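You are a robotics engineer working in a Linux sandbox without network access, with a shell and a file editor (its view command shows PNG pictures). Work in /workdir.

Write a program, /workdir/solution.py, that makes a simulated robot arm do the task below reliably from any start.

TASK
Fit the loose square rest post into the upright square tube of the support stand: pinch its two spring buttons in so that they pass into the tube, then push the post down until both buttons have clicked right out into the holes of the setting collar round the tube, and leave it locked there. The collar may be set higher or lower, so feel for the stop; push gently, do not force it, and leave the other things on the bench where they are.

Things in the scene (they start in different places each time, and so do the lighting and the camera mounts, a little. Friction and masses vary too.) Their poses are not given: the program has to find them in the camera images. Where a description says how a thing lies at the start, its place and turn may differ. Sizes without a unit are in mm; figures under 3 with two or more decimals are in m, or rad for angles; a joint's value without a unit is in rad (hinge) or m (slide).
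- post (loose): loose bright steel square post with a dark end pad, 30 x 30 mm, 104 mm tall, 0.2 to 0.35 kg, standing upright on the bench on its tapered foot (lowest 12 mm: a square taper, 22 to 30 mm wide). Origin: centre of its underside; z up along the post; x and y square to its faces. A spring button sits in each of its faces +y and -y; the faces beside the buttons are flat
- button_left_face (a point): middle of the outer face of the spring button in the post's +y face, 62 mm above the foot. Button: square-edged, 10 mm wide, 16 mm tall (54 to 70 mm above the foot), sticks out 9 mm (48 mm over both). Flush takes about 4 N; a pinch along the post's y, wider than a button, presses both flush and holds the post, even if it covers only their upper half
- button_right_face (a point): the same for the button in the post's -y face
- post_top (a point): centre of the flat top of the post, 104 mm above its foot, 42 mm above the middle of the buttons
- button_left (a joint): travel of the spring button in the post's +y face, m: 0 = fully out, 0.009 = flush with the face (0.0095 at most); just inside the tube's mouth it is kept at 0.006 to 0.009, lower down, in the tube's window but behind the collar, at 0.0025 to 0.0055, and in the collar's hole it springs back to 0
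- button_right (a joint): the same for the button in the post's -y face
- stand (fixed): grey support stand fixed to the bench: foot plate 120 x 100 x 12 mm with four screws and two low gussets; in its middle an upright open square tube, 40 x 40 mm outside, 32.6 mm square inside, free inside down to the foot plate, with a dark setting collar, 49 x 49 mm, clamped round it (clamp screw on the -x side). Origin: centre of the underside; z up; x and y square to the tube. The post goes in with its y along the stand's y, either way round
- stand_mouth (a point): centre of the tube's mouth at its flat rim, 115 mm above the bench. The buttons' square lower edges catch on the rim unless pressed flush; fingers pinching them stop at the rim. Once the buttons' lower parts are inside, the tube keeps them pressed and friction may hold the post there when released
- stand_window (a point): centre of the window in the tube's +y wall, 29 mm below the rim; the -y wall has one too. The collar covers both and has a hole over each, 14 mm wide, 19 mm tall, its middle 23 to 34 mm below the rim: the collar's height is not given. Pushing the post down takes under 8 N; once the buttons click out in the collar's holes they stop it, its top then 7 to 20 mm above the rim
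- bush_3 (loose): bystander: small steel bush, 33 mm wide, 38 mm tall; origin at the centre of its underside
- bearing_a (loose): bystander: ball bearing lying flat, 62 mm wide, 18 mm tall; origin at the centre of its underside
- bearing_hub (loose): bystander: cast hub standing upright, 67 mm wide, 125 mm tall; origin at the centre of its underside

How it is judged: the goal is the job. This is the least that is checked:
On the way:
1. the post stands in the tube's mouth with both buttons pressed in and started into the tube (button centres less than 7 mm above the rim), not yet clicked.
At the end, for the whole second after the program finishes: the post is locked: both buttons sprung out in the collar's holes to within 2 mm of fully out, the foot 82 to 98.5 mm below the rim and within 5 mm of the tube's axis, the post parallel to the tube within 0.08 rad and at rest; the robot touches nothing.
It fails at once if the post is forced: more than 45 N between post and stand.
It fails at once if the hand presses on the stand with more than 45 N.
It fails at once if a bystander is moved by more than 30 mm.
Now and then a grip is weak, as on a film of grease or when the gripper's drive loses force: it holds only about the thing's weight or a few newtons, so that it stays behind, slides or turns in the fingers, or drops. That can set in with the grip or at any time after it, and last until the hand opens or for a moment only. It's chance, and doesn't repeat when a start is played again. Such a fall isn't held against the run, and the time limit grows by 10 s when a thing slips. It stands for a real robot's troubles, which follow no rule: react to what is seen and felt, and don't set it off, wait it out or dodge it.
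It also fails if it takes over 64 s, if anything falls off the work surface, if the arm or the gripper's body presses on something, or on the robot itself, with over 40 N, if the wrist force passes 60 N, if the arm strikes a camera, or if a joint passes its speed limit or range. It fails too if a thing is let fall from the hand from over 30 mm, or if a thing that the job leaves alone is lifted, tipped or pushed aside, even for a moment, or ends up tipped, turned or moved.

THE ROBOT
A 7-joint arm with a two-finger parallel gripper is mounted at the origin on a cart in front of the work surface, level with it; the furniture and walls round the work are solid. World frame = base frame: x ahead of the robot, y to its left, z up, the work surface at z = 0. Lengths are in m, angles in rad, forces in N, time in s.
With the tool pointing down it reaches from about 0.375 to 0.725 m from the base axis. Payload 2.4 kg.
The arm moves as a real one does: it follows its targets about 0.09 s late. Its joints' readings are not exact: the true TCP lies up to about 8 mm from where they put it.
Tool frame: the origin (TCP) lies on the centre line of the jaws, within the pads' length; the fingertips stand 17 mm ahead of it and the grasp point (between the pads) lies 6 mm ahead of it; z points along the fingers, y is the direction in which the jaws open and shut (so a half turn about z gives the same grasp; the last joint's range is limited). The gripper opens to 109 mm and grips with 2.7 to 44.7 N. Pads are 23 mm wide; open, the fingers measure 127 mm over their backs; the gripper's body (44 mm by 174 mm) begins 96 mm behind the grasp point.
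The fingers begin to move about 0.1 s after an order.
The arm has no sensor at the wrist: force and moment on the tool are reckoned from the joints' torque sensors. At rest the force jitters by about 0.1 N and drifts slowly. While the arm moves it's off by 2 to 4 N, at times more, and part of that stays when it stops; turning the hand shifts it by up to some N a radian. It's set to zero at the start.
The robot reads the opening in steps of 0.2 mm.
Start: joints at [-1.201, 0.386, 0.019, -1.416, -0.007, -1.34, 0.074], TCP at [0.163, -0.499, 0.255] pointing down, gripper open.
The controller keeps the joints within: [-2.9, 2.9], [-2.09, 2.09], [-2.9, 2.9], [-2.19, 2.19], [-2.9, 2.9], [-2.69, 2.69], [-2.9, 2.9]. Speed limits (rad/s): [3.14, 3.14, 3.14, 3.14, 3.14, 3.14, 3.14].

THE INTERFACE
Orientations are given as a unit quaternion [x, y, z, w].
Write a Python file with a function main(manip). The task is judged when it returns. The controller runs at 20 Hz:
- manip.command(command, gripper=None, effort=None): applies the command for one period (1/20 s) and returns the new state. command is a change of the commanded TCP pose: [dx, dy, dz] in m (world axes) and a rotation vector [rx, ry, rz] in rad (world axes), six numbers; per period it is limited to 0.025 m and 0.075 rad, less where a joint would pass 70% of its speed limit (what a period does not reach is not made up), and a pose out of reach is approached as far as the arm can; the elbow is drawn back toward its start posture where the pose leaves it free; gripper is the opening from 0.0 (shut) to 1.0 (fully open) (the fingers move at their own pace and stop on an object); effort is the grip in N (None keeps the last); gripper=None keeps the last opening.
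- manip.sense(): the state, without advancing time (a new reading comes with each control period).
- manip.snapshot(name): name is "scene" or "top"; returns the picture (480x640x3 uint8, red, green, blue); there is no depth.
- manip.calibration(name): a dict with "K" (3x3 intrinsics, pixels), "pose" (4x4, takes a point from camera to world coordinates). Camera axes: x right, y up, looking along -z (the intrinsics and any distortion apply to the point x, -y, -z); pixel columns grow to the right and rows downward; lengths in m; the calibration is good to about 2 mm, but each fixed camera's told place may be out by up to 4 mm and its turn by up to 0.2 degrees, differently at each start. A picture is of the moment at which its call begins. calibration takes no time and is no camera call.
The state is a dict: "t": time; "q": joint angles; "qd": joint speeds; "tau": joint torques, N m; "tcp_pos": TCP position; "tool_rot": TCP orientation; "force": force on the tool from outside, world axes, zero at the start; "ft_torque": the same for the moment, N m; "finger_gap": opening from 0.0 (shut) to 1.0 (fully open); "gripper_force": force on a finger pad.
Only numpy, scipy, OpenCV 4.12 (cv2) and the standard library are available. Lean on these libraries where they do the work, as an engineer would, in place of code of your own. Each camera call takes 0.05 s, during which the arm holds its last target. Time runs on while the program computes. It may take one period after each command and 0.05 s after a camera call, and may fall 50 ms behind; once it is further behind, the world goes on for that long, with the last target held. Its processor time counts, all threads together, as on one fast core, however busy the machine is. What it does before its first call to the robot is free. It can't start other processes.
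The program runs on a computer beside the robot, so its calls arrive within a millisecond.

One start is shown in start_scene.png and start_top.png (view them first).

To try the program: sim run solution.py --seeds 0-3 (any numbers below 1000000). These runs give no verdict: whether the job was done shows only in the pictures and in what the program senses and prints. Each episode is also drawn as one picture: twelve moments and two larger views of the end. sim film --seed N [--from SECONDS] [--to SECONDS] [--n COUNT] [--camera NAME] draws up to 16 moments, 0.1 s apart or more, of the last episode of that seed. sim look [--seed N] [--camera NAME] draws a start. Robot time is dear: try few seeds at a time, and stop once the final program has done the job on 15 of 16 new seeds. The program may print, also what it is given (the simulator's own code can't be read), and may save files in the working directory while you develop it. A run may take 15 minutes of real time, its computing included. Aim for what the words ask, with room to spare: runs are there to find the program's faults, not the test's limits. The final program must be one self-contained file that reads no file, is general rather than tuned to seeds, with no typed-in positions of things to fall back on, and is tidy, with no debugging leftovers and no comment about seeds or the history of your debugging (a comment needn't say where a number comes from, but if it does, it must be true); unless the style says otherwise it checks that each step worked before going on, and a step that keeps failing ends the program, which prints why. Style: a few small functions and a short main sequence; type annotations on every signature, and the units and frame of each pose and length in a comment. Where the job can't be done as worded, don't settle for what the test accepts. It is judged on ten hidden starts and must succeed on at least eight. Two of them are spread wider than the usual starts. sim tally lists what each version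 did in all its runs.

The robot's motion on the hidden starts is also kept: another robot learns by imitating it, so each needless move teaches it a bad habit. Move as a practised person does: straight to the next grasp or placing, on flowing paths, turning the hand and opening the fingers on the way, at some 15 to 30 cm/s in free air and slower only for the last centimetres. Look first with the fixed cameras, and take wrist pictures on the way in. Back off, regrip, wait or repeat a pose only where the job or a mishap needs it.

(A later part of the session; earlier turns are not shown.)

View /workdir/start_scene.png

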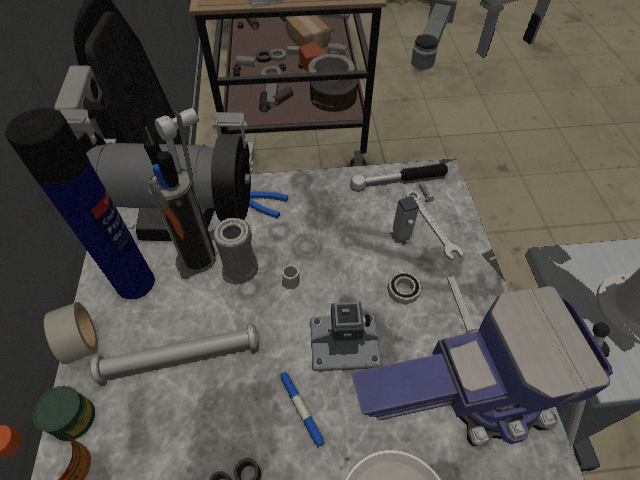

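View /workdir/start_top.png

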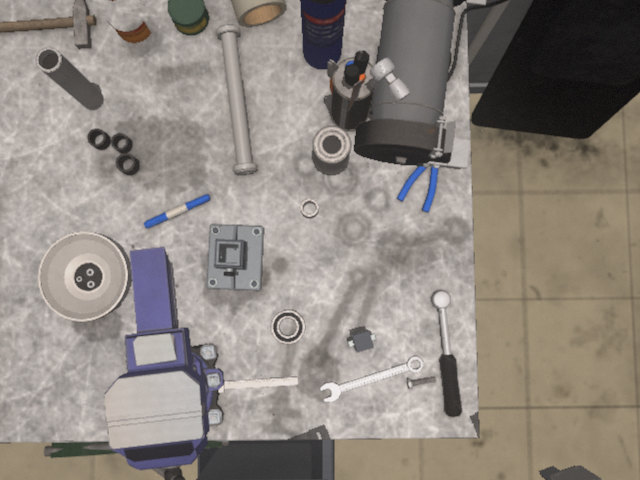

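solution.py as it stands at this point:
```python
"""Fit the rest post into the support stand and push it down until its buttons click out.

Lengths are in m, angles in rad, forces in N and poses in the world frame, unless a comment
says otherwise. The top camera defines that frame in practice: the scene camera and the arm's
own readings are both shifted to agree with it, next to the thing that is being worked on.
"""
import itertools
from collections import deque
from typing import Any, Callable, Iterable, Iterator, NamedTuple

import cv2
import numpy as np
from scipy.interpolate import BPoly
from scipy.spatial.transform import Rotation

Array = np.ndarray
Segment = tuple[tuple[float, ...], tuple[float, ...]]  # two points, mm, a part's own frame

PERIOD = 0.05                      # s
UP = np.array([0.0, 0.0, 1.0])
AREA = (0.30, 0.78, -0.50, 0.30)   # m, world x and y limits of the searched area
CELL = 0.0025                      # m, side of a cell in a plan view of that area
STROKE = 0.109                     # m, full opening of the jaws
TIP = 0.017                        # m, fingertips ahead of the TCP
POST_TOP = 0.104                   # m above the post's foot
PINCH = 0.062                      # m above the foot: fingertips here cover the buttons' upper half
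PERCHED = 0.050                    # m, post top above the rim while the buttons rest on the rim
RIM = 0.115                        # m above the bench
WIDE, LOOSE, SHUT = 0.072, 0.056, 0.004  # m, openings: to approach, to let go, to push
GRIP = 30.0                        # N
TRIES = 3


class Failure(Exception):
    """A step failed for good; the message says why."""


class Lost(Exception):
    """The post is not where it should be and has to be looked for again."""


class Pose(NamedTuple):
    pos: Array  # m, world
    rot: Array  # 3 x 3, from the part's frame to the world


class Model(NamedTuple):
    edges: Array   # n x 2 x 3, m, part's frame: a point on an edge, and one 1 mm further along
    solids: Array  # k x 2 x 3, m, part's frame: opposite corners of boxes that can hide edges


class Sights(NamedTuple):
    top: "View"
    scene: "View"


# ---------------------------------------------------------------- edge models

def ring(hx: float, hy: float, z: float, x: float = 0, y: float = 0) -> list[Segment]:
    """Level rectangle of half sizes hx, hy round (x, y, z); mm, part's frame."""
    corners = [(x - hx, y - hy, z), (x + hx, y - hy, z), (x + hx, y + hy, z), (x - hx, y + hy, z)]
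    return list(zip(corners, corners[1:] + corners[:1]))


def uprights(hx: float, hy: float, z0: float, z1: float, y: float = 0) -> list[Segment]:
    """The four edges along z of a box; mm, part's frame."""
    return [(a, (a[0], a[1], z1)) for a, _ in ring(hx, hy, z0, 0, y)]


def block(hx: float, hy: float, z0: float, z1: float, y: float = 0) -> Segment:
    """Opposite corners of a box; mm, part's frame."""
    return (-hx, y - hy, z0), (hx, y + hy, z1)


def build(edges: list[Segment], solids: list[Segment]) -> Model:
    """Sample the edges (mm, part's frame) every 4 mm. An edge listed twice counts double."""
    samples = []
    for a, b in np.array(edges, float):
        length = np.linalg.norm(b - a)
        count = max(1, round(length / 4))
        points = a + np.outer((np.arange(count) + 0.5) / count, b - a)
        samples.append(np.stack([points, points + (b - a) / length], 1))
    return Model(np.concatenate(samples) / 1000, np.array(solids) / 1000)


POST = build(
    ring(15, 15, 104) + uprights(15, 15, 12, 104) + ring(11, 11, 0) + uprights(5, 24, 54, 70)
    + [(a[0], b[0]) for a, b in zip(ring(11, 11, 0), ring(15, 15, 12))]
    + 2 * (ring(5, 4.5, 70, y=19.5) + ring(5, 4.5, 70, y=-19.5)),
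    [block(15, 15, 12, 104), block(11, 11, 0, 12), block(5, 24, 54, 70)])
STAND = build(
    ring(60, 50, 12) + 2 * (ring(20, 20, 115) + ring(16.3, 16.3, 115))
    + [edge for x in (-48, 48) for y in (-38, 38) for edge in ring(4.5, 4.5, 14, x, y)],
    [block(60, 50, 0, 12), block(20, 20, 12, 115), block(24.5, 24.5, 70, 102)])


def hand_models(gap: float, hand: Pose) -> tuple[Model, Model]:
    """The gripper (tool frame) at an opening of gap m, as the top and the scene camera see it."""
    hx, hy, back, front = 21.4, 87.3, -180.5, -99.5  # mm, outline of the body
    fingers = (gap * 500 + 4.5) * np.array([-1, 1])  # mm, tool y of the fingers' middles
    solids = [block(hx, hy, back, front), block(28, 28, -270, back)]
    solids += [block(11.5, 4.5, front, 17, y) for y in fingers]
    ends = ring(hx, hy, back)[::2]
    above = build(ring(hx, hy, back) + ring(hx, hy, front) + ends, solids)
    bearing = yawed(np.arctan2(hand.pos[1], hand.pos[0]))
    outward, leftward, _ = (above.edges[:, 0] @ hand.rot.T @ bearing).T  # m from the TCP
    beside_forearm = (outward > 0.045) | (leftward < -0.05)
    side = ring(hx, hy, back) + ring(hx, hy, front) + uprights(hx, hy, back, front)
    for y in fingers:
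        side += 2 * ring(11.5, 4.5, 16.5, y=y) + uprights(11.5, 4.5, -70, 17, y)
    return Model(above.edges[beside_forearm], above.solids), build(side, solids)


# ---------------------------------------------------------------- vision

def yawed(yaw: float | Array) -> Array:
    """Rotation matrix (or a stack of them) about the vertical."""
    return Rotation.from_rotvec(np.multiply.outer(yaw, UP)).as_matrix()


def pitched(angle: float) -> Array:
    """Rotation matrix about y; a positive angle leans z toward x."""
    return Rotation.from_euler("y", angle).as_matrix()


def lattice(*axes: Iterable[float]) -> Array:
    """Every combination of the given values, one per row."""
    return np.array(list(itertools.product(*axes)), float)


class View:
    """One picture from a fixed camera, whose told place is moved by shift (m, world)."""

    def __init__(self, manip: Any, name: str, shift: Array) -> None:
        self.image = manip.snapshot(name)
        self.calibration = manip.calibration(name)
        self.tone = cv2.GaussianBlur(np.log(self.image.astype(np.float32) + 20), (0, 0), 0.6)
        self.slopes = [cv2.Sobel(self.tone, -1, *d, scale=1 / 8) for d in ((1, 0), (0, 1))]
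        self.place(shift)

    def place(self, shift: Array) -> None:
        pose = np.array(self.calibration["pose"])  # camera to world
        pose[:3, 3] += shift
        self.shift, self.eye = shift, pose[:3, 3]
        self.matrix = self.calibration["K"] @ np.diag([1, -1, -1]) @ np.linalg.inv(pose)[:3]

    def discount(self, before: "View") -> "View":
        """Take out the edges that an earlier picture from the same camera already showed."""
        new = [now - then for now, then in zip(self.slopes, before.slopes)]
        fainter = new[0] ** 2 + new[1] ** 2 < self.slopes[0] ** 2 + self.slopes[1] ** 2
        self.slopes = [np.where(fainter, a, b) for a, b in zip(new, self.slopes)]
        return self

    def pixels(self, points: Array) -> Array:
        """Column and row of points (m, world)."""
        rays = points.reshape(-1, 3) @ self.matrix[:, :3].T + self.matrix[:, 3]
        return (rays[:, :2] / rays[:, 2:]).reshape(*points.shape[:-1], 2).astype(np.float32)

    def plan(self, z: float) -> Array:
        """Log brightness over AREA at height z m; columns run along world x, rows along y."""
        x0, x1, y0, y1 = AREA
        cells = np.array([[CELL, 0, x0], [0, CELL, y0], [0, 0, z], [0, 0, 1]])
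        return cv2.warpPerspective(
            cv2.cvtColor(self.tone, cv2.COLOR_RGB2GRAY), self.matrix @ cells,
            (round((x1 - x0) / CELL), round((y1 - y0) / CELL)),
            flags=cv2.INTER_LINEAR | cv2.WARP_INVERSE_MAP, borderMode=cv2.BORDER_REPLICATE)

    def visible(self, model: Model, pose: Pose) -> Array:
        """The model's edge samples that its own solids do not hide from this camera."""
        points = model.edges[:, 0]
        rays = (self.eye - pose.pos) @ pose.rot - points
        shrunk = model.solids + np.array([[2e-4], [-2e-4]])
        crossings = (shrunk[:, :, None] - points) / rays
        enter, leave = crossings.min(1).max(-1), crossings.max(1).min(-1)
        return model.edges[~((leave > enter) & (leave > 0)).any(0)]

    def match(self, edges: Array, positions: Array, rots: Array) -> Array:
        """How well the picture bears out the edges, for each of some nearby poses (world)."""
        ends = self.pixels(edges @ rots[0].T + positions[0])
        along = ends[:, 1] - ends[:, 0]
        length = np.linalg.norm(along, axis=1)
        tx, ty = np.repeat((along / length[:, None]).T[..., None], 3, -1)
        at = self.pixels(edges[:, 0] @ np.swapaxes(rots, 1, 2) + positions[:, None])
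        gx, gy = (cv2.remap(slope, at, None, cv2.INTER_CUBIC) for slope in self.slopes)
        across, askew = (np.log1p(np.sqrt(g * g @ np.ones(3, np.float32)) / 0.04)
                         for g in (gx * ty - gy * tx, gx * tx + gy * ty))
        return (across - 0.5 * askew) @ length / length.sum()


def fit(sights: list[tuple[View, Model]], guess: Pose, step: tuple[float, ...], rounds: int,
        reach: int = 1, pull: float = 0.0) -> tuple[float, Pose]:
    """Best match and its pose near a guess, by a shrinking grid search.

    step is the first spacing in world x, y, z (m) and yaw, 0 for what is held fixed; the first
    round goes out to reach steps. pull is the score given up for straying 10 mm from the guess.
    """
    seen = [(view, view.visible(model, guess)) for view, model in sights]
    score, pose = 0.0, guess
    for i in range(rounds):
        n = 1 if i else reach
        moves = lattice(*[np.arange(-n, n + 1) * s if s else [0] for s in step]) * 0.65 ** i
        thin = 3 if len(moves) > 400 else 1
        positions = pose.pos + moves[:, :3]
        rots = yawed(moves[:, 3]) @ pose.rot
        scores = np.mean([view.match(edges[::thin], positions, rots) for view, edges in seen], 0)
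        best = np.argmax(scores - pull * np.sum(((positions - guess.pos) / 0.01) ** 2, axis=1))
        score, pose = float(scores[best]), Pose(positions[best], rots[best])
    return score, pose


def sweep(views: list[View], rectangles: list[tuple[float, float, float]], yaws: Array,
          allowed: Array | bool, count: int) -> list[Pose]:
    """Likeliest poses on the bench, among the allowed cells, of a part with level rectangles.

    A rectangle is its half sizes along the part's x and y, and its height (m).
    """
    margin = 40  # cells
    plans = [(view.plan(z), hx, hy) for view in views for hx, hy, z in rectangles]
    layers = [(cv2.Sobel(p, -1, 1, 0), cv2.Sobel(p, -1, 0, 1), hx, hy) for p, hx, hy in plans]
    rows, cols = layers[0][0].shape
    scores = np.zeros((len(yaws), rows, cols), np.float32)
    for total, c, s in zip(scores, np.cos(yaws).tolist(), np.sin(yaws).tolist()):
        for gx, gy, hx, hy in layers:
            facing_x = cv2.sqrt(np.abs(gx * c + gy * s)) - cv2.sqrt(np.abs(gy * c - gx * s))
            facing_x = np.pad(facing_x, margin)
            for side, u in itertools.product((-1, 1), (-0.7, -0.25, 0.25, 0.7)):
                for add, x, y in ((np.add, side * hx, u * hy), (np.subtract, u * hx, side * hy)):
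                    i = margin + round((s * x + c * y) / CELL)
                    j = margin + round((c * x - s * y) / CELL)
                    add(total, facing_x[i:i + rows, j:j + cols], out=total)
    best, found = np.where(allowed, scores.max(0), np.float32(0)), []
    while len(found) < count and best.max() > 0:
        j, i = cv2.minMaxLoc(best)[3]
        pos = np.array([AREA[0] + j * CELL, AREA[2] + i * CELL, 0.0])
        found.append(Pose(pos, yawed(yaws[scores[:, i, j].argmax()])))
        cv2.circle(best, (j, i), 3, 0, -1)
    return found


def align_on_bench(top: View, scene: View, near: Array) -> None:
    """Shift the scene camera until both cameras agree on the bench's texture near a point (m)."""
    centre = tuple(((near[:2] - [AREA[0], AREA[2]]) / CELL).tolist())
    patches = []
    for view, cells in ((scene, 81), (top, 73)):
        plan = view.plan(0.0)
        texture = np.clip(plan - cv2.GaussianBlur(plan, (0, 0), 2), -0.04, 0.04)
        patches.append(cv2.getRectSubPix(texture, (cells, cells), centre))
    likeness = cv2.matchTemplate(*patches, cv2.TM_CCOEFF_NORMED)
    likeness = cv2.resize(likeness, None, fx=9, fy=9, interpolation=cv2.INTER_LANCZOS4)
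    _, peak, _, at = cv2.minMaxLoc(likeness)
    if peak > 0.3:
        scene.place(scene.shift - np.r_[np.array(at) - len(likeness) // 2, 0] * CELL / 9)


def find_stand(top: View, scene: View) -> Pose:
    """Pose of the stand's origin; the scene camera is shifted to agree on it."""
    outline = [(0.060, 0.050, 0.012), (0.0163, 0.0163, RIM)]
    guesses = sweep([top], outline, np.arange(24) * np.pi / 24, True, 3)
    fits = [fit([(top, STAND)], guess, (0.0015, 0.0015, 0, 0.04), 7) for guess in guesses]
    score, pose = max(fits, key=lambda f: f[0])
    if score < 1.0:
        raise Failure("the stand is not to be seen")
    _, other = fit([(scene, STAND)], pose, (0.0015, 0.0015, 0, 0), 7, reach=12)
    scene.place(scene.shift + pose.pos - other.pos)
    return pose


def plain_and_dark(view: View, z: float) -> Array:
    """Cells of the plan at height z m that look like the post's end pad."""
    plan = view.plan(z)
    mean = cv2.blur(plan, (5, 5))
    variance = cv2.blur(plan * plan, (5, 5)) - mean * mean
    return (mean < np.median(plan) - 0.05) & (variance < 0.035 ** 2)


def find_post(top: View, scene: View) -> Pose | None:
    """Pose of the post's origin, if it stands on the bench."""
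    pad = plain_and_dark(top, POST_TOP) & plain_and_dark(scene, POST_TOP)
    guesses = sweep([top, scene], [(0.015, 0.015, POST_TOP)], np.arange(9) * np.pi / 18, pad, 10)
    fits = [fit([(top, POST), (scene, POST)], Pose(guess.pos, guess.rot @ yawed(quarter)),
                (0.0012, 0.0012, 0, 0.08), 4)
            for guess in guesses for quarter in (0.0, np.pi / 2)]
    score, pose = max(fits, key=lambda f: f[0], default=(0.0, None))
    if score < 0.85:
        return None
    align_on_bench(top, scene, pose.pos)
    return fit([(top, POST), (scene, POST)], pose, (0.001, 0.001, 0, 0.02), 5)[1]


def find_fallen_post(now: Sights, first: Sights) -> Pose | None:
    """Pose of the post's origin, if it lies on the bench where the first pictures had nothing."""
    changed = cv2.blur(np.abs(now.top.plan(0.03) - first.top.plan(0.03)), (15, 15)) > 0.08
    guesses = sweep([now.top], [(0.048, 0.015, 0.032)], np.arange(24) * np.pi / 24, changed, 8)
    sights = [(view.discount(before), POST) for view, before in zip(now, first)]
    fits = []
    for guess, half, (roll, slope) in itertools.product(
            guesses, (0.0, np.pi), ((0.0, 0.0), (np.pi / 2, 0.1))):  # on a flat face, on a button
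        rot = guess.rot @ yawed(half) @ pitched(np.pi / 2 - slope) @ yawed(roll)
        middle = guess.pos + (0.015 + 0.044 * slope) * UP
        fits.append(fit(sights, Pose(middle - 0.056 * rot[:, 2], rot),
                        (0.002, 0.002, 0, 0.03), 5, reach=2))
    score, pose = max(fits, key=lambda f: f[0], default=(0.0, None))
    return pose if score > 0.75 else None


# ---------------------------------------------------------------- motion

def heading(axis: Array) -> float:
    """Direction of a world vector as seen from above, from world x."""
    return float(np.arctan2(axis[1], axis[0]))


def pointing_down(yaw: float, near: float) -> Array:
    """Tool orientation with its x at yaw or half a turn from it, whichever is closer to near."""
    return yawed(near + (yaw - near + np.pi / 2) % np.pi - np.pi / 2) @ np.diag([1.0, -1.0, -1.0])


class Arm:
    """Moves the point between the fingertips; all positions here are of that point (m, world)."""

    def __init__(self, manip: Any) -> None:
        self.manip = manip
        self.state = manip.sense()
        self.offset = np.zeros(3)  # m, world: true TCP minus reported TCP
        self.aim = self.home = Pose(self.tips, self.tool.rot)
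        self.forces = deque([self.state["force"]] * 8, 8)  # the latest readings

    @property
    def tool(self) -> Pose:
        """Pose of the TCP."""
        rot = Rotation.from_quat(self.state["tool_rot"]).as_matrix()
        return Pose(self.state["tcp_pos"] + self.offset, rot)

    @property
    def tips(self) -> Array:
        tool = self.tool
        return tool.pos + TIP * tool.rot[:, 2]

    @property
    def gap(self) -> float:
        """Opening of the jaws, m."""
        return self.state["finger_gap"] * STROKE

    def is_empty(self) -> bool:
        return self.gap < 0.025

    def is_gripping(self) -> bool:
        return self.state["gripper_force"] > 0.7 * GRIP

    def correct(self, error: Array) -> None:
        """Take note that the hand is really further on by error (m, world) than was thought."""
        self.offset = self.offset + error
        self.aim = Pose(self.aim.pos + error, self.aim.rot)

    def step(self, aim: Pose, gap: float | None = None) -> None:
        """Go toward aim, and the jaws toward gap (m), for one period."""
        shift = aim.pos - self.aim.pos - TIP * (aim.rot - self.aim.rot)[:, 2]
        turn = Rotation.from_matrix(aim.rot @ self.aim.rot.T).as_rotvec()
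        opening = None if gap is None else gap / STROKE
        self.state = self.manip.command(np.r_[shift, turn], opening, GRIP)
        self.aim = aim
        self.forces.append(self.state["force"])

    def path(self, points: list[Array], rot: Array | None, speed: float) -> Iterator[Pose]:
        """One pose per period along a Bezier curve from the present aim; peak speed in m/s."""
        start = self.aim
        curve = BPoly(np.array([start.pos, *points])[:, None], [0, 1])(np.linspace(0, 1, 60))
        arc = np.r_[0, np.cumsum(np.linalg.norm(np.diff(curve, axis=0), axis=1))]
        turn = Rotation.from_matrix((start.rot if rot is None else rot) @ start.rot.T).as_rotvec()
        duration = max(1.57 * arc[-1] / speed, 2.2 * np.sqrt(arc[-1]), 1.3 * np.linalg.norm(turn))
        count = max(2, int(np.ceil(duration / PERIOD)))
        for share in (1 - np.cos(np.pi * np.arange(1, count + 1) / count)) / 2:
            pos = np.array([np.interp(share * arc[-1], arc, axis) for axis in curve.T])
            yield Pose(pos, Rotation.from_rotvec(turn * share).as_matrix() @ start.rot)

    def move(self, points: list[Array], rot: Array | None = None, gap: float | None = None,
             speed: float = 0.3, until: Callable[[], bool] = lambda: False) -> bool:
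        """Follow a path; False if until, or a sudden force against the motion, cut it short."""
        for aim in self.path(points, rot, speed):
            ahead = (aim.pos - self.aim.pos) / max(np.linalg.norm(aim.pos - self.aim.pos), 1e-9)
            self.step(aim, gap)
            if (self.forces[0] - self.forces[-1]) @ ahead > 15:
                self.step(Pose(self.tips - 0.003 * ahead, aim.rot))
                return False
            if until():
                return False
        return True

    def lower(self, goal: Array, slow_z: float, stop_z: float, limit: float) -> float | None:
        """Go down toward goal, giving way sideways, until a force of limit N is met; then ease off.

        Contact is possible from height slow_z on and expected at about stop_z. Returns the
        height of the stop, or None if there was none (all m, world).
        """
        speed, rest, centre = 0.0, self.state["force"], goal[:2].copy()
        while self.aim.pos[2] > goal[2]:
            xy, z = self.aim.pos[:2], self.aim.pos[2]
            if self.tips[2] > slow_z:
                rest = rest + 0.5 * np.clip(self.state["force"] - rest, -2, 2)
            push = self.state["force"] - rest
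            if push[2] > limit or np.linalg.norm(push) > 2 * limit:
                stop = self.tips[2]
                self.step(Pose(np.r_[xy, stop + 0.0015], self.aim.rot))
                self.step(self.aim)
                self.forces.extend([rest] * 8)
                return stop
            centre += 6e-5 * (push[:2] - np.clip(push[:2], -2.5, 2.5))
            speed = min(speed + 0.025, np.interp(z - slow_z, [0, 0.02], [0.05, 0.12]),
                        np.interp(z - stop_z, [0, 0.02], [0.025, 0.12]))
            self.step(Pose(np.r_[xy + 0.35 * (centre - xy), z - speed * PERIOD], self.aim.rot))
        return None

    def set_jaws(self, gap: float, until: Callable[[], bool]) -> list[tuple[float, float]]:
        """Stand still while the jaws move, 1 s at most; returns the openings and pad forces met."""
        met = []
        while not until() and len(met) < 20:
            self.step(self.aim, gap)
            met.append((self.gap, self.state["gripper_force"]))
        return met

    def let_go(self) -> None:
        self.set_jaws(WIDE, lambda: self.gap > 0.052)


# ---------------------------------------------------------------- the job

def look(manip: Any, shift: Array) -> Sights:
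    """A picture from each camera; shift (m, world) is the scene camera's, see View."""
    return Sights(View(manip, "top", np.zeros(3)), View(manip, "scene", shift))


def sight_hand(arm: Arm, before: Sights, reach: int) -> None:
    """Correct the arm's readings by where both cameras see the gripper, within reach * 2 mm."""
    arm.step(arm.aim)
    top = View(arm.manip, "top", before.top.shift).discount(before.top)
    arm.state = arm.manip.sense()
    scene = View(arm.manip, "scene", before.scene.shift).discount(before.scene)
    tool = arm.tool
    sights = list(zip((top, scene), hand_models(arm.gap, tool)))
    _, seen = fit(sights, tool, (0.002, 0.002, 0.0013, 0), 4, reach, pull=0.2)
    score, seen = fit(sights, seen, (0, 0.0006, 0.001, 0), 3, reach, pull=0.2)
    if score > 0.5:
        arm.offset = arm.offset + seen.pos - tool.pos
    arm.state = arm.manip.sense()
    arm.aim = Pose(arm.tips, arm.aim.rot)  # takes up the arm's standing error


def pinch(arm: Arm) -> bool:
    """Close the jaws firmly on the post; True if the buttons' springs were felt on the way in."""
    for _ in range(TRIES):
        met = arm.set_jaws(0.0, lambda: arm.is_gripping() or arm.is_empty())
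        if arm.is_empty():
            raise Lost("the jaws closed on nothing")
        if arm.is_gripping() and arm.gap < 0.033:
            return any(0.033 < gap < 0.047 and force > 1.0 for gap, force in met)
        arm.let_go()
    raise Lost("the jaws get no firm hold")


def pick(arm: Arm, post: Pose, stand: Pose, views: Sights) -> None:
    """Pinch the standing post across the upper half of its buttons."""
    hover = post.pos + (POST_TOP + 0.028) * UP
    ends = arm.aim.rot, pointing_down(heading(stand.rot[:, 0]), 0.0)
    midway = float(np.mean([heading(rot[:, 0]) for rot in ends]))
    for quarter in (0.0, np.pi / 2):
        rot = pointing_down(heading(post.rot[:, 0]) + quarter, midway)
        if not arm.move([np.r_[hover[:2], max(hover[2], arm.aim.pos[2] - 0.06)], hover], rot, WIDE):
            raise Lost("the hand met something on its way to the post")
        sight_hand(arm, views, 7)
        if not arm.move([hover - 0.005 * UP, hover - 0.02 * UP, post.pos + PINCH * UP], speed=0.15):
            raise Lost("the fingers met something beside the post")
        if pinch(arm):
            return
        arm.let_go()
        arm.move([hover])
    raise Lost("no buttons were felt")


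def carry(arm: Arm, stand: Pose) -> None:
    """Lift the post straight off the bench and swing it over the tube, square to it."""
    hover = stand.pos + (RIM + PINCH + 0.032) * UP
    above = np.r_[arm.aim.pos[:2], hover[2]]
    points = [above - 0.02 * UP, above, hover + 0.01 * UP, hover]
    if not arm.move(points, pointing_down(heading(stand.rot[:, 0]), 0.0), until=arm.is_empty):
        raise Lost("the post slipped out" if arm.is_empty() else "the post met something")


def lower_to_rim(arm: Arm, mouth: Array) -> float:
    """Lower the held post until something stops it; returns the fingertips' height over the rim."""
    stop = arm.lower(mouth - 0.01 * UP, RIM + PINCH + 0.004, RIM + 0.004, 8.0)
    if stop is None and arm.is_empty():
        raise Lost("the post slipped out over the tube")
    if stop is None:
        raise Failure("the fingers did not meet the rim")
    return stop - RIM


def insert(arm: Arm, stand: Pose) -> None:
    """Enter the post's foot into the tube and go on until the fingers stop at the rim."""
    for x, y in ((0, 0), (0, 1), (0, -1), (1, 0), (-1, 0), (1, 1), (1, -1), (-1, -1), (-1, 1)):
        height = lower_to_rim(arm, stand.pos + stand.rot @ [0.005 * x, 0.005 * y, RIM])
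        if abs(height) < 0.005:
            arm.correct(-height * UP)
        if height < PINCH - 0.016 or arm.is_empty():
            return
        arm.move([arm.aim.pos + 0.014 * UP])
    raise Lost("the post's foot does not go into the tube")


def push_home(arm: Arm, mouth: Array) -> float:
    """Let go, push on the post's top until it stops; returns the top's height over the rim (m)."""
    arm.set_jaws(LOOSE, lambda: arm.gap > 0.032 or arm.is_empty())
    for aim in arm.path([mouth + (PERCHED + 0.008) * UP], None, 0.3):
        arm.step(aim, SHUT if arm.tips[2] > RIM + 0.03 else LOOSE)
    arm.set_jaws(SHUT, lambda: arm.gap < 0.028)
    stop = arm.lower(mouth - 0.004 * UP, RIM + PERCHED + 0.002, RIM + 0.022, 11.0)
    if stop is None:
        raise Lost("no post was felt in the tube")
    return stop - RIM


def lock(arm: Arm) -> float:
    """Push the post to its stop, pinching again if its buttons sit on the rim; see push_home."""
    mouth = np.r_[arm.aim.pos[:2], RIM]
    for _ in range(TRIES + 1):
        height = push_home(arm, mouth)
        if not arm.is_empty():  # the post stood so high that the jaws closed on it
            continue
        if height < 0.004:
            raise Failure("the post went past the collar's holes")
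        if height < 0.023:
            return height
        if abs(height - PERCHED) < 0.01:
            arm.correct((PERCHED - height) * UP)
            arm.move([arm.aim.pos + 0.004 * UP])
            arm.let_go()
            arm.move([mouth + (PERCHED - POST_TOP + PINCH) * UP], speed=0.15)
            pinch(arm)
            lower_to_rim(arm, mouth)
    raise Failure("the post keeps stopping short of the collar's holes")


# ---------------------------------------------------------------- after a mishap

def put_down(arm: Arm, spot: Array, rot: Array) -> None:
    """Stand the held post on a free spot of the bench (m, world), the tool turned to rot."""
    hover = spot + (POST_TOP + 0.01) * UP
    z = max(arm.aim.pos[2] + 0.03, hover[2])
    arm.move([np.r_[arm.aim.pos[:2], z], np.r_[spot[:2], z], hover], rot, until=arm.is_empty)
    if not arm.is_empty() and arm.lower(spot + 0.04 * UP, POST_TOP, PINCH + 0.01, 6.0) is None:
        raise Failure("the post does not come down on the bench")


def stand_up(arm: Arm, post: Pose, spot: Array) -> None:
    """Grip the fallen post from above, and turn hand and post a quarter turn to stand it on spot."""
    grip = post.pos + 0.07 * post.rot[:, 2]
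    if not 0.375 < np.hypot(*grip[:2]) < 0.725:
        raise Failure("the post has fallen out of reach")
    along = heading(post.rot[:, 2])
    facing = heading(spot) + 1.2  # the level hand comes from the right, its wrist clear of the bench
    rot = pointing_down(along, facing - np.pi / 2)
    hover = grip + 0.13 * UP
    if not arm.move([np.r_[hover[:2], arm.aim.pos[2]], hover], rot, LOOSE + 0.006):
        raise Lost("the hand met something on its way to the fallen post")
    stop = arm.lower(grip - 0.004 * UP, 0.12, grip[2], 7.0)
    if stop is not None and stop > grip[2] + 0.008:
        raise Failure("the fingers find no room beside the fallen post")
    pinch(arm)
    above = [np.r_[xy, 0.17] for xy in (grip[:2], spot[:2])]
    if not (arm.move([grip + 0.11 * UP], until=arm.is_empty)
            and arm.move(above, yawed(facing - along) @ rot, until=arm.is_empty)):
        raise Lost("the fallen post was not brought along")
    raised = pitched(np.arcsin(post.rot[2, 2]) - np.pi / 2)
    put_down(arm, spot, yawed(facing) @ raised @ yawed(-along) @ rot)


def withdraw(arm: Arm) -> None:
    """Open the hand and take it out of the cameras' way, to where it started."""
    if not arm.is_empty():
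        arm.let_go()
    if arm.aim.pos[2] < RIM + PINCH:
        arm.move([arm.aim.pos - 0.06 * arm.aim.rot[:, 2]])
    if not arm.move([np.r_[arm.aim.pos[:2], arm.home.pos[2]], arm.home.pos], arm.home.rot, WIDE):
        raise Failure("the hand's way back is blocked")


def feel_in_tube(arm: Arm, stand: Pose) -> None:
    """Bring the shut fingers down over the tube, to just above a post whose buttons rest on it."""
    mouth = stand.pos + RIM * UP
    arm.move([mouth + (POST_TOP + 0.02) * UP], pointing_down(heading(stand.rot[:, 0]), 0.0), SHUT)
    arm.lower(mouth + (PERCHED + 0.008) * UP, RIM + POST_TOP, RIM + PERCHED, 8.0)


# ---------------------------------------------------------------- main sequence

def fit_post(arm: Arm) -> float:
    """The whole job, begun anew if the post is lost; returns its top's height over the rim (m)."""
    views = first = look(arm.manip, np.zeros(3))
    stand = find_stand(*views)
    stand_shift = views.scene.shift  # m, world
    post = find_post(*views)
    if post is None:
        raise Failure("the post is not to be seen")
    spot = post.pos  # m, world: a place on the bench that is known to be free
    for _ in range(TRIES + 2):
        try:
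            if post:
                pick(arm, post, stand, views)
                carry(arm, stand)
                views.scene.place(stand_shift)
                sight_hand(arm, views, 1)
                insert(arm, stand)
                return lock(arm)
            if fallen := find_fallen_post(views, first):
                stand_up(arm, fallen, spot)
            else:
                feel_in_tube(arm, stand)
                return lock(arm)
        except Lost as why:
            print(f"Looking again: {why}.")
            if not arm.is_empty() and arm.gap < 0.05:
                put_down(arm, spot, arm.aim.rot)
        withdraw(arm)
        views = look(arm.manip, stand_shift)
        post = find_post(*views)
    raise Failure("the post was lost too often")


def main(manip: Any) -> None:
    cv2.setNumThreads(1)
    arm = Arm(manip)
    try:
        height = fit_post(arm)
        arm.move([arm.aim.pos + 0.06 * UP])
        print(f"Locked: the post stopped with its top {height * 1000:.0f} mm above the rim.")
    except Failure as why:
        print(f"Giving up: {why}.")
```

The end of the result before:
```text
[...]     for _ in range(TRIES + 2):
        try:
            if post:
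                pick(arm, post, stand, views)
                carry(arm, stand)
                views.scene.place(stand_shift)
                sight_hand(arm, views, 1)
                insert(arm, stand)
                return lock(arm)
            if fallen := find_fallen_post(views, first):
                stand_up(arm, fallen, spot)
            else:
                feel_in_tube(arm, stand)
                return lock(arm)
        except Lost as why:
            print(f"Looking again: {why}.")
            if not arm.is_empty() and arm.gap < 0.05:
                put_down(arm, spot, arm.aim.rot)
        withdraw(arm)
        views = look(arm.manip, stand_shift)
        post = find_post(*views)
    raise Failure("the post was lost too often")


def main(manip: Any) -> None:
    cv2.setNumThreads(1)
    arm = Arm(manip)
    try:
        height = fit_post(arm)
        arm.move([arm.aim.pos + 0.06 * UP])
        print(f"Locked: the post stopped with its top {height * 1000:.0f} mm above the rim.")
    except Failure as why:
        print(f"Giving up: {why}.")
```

```bash
cd /workdir; sim tally; python3 - <<'E'
import pickle,glob,numpy as np
for f in sorted(glob.glob('data/r_*'))[:12]:
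    r=pickle.load(open(f,'rb'))
    L=[(s['tcp_pos'][2]*1e3-128.3,s['force'][2],s['gripper_force']) for t,c,s in r['log'] if 'push_home/lower' in t]
    print(f[-10:],' '.join(f'{z:.0f}:{g:.1f}' for z,F,g in L[7::2]))
E
```

```text
versions 1-1: 2 runs
version 2, grab.py: 10 runs, on seeds 2-11; peak wrist force 0 N, highest fall 0 mm, largest shift of a thing to be left alone 0 mm
version 3, explore.py: 1 runs, on seeds 0; peak wrist force 1 N, highest fall 0 mm, largest shift of a thing to be left alone 0 mm
version 4, probe.py: 1 runs, on seeds 1; peak wrist force 23 N, highest fall 95 mm, largest shift of a thing to be left alone 0 mm
version 5, dev.py: 3 runs, on seeds 0-2; peak wrist force 20 N, highest fall 13 mm, largest shift of a thing to be left alone 0 mm
version 6, dev.py: 6 runs, on seeds 3-8; peak wrist force 14 N, highest fall 16 mm, largest shift of a thing to be left alone 0 mm
version 7, devA.py: 2 runs, on seeds 9-10; peak wrist force 19 N, highest fall 8 mm, largest shift of a thing to be left alone 0 mm
version 8, devA.py: 2 runs, on seeds 9-10; peak wrist force 23 N, highest fall 34 mm, largest shift of a thing to be left alone 0 mm
version 9, devA.py: 1 runs, on seeds 9; peak wrist force 16 N, highest fall 34 mm, largest shift of a thing to be left alone 0 mm
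version 10, devB.py: 2 runs, on seeds 12-13; peak wrist force 14 N, highest fall 97 mm, largest shift of a thing to be left alone 0 mm
version 11, devC.py: 1 runs, on seeds 14; peak wrist force 16 N, highest fall 6 mm, largest shift of a thing to be left alone 0 mm
version 12, devD.py: 1 runs, on seeds 15; peak wrist force 14 N, highest fall 16 mm, largest shift of a thing to be left alone 0 mm
version 13, devE.py: 1 runs, on seeds 16; peak wrist force 18 N, highest fall 10 mm, largest shift of a thing to be left alone 0 mm
The program as it stands hasn't run.
962.95.pkl 45:0.0 39:0.0 34:0.0 28:0.0 24:0.0 21:0.0 18:0.0 16:0.0 13:0.0 12:3.7 12:6.6
963.14.pkl 
969.20.pkl 45:0.0 39:0.0 34:0.0 29:0.0 24:0.0 21:0.0 19:0.0 16:0.0 16:7.1
148.62.pkl 44:0.0 38:0.0 33:0.0 28:0.0 23:0.0 20:0.0 18:0.0 15:0.0 14:3.8 13:7.6
148.64.pkl 44:0.0 38:0.0 33:0.0 28:0.0 23:0.0 20:0.0 18:0.0 15:0.0 13:0.0 10:0.0 10:6.5 10:4.6
150.95.pkl 44:0.0 38:0.0 33:0.0 28:0.0 23:0.0 20:0.0 18:0.0 16:4.0 16:6.4
152.89.pkl 44:0.0 38:0.0 33:0.0 28:0.0 23:0.0 20:0.0 18:0.0 17:6.7
185.72.pkl 43:0.0 38:0.0 32:0.0 27:0.0 22:0.0 19:0.0 17:0.0 14:0.0 13:3.1 13:6.7
187.10.pkl 44:0.0 38:0.0 33:0.0 28:0.0 23:0.0 20:0.0 18:0.0 15:0.0 13:0.0 11:5.5 11:5.1
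352.26.pkl 44:0.0 38:0.0 33:0.0 27:0.0 23:0.0 20:0.0 17:0.0 15:0.0 12:0.0 10:4.6 10:8.1 10:5.3
371.97.pkl 44:0.0 39:0.0 33:0.0 28:0.0 24:0.0 21:0.0 18:0.0 17:6.3 17:9.8
453.09.pkl 44:0.0 38:0.0 33:0.0 27:0.0 23:0.0 20:0.0 17:0.0 15:0.0 12:0.0 10:3.6 10:8.3 10:5.2
```

```bash
cd /workdir; python3 - <<'E'
s=open('solution.py').read()
def rep(a,b,n=1):
    global s
    assert s.count(a)==n,a
    s=s.replace(a,b)
rep('''def find_post(top: View, scene: View) -> Pose | None:
    """Pose of the post's origin, if it stands on the bench."""''','''def find_post(top: View, scene: View, least: float) -> Pose | None:
    """Pose of the post's origin, if it is seen standing on the bench with a match of least."""''')
rep("score < 0.85:","score < least:")
rep('''    post = find_post(*views)
    if post is None''','''    post = find_post(*views, least=0.8)
    if post is None''')
rep("        post = find_post(*views)\n","        post = find_post(*views, least=0.95)  # stricter, as it may no longer be standing\n")
rep("RIM + 0.022, 11.0)","RIM + 0.022, 13.0)")
rep('"""Grip the fallen post from above, and turn hand and post a quarter turn to stand it on spot."""','"""Grip the fallen post from above and tip it upright onto spot (m, world)."""')
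rep("# the level hand comes from the right, its wrist clear of the bench","# a level hand that points left keeps its wrist off the bench")
rep('''    def place(self, shift: Array) -> None:
''','''    def place(self, shift: Array) -> None:
        """Move the camera from its told place by shift (m, world)."""
''')
rep('''    def tips(self) -> Array:
''','''    def tips(self) -> Array:
        """The point between the fingertips (m, world)."""
''')
rep('''    """Lower the held post until something stops it; returns the fingertips' height over the rim."""''','''    """Lower the post to mouth (m, world) until it stops; returns the tips' height over it (m)."""''')
rep('''    """Let go, push on the post's top until it stops; returns the top's height over the rim (m)."""''','''    """Let go and push the post's top toward mouth (m, world); returns its height at the stop.

    The height is in m above the rim.
    """''')
rep('''    for x, y in ((0, 0), (0, 1), (0, -1), (1, 0), (-1, 0), (1, 1), (1, -1), (-1, -1), (-1, 1)):
        height = lower_to_rim(arm, stand.pos + stand.rot @ [0.005 * x, 0.005 * y, RIM])
        if abs(height) < 0.005:
''','''    for x, y in NUDGES:
        height = lower_to_rim(arm, stand.pos + stand.rot @ [x, y, RIM])
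        if abs(height) < 0.005:  # the fingers are on the rim, which gives their true height
''')
rep("TRIES = 3\n","""TRIES = 3
NUDGES = 0.005 * np.array(         # m, stand's x and y: where to try if the foot lands on the rim
    [(0, 0), (0, 1), (0, -1), (1, 0), (-1, 0), (1, 1), (1, -1), (-1, -1), (-1, 1)])
""")
rep("    beside_forearm = (outward > 0.045) | (leftward < -0.05)\n","    beside_forearm = (outward > 0.045) | (leftward < -0.05)  # the rest is hidden from above\n")
open('solution.py','w').write(s)
E
awk 'length>100{print FILENAME": "FNR}' solution.py; grep -n "print" solution.py; sim run solution.py --seeds 100-107
```

```text
627:            print(f"Looking again: {why}.")
642:        print(f"Locked: the post stopped with its top {height * 1000:.0f} mm above the rim.")
644:        print(f"Giving up: {why}.")
seed 100: ran (11.86 s, 0.21 s of it while the program computed)
  peaks (forces smoothed over 0.04 s; joint_speed as a share of its limit): {'wrist_N': 12.87, 'joint_speed': 0.37}
  printed:
    Locked: the post stopped with its top 11 mm above the rim.
seed 101: ran (12.89 s, 0.54 s of it while the program computed)
  peaks (forces smoothed over 0.04 s; joint_speed as a share of its limit): {'wrist_N': 15.78, 'joint_speed': 0.16}
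  printed:
    Locked: the post stopped with its top 8 mm above the rim.
seed 102: ran (12.47 s, 0.47 s of it while the program computed)
  peaks (forces smoothed over 0.04 s; joint_speed as a share of its limit): {'wrist_N': 17.98, 'joint_speed': 0.28}
  printed:
    Locked: the post stopped with its top 10 mm above the rim.
seed 103: ran (12.09 s, 0.24 s of it while the program computed)
  peaks (forces smoothed over 0.04 s; joint_speed as a share of its limit): {'wrist_N': 15.96, 'joint_speed': 0.24}
  printed:
    Locked: the post stopped with its top 17 mm above the rim.
seed 104: ran (12.11 s, 0.26 s of it while the program computed)
  peaks (forces smoothed over 0.04 s; joint_speed as a share of its limit): {'wrist_N': 15.41, 'joint_speed': 0.38}
  printed:
    Locked: the post stopped with its top 16 mm above the rim.
seed 105: ran (11.99 s, 0.29 s of it while the program computed)
  peaks (forces smoothed over 0.04 s; joint_speed as a share of its limit): {'wrist_N': 14.57, 'joint_speed': 0.21}
  printed:
    Locked: the post stopped with its top 15 mm above the rim.
seed 106: ran (12.39 s, 0.34 s of it while the program computed)
  peaks (forces smoothed over 0.04 s; joint_speed as a share of its limit): {'wrist_N': 17.03, 'joint_speed': 0.17}
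  printed:
    Locked: the post stopped with its top 11 mm above the rim.
seed 107: ran (12.58 s, 0.38 s of it while the program computed)
  peaks (forces smoothed over 0.04 s; joint_speed as a share of its limit): {'wrist_N': 16.64, 'joint_speed': 0.14}
  printed:
    Locked: the post stopped with its top 10 mm above the rim.
seed 100 drawn, picture: /workdir/pics/film_41_100.png
seed 101 drawn, picture: /workdir/pics/film_41_101.png
seed 102 drawn, picture: /workdir/pics/film_41_102.png
seed 103 drawn, picture: /workdir/pics/film_41_103.png
seed 104 drawn, picture: /workdir/pics/film_41_104.png
seed 105 drawn, picture: /workdir/pics/film_41_105.png
seed 106 drawn, picture: /workdir/pics/film_41_106.png
seed 107 drawn, picture: /workdir/pics/film_41_107.png
8 run
```

```bash
cd /workdir; sim run solution.py --seeds 108-115 | grep -v drawn; sim tally | tail -2; python3 - <<'E'
import cv2,glob,numpy as np
ims=[]
for s in range(100,116):
    im=cv2.imread(glob.glob(f'pics/film_*_{s}.png')[0])[675+190:675+370,600+210:600+420]
    im=cv2.resize(np.clip(im*(125/im.mean()),0,255).astype(np.uint8),None,fx=2.3,fy=2.3,interpolation=cv2.INTER_CUBIC);cv2.putText(im,str(s),(5,25),0,.9,(0,255,255),2);ims.append(im)
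cv2.imwrite('m.png',np.vstack([np.hstack(ims[i:i+4]) for i in range(0,16,4)]))
E
```

View /workdir/m.png

```text
seed 108: ran (12.13 s, 0.38 s of it while the program computed)
  peaks (forces smoothed over 0.04 s; joint_speed as a share of its limit): {'wrist_N': 16.27, 'joint_speed': 0.17}
  printed:
    Locked: the post stopped with its top 12 mm above the rim.
seed 109: ran (13.2 s, 0.4 s of it while the program computed)
  peaks (forces smoothed over 0.04 s; joint_speed as a share of its limit): {'wrist_N': 18.03, 'joint_speed': 0.18}
  printed:
    Locked: the post stopped with its top 11 mm above the rim.
seed 110: ran (12.12 s, 0.42 s of it while the program computed)
  peaks (forces smoothed over 0.04 s; joint_speed as a share of its limit): {'wrist_N': 17.39, 'joint_speed': 0.33}
  printed:
    Locked: the post stopped with its top 11 mm above the rim.
seed 111: ran (12.47 s, 0.33 s of it while the program computed)
  peaks (forces smoothed over 0.04 s; joint_speed as a share of its limit): {'wrist_N': 16.77, 'joint_speed': 0.36}
  printed:
    Locked: the post stopped with its top 15 mm above the rim.
seed 112: ran (12.03 s, 0.13 s of it while the program computed)
  peaks (forces smoothed over 0.04 s; joint_speed as a share of its limit): {'wrist_N': 18.51, 'joint_speed': 0.26}
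  printed:
    Locked: the post stopped with its top 9 mm above the rim.
seed 113: ran (11.57 s, 0.17 s of it while the program computed)
  peaks (forces smoothed over 0.04 s; joint_speed as a share of its limit): {'wrist_N': 17.45, 'joint_speed': 0.2}
  printed:
    Locked: the post stopped with its top 16 mm above the rim.
seed 114: ran (12.21 s, 0.26 s of it while the program computed)
  peaks (forces smoothed over 0.04 s; joint_speed as a share of its limit): {'wrist_N': 15.81, 'joint_speed': 0.16}
  printed:
    Locked: the post stopped with its top 12 mm above the rim.
seed 115: ran (11.7 s, 0.2 s of it while the program computed)
  peaks (forces smoothed over 0.04 s; joint_speed as a share of its limit): {'wrist_N': 15.14, 'joint_speed': 0.2}
  printed:
    Locked: the post stopped with its top 16 mm above the rim.
8 run
version 13, devE.py: 1 runs, on seeds 16; peak wrist force 18 N, highest fall 10 mm, largest shift of a thing to be left alone 0 mm
version 14, solution.py as it stands: 16 runs, on seeds 100-115; peak wrist force 18 N, highest fall 14 mm, largest shift of a thing to be left alone 0 mm
```

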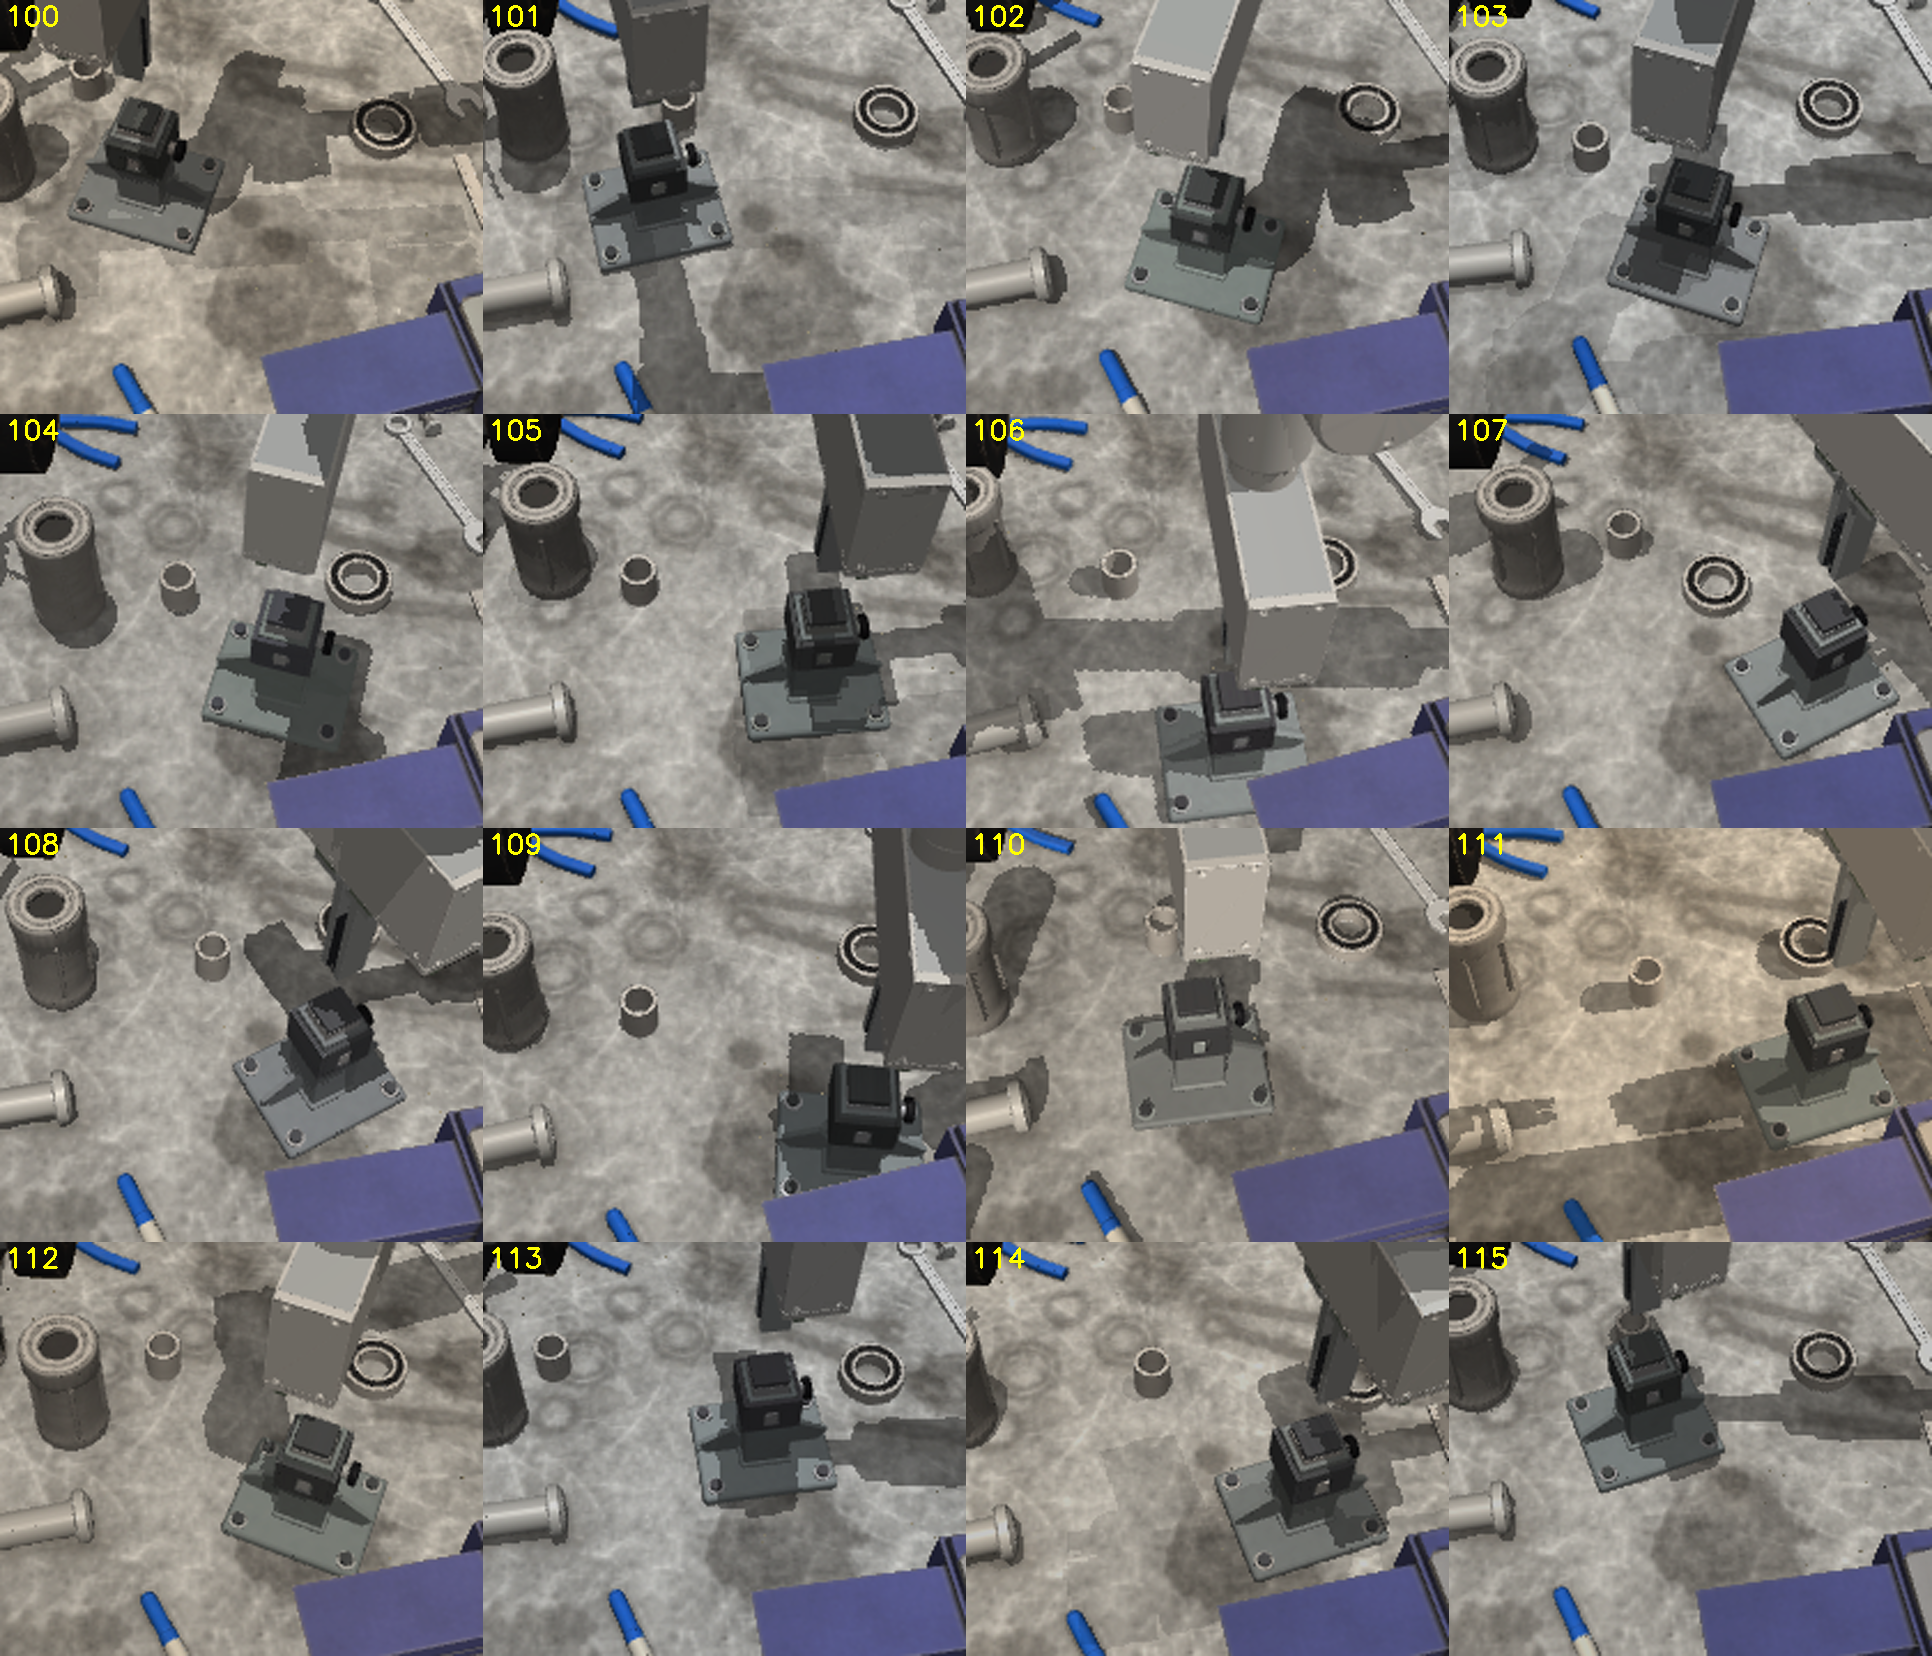

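```bash
cd /workdir; python3 - <<'E'
import ast,builtins,solution as S
t=ast.parse(open('solution.py').read())
print('unannotated:',[f.name for f in ast.walk(t) if isinstance(f,ast.FunctionDef) and (f.returns is None or any(a.annotation is None and a.arg!='self' for a in f.args.args))])
bound={n.id for n in ast.walk(t) if isinstance(n,ast.Name) and isinstance(n.ctx,ast.Store)}|{a.arg for a in ast.walk(t) if isinstance(a,ast.arg)}|set(dir(S))|set(dir(builtins))|{'why'}
print('undefined:',{n.id for n in ast.walk(t) if isinstance(n,ast.Name)}-bound)
E
grep -nEi "seed|open\(|pickle|debug" solution.py; wc -l solution.py
```

```text
unannotated: []
undefined: set()
644 solution.py
```

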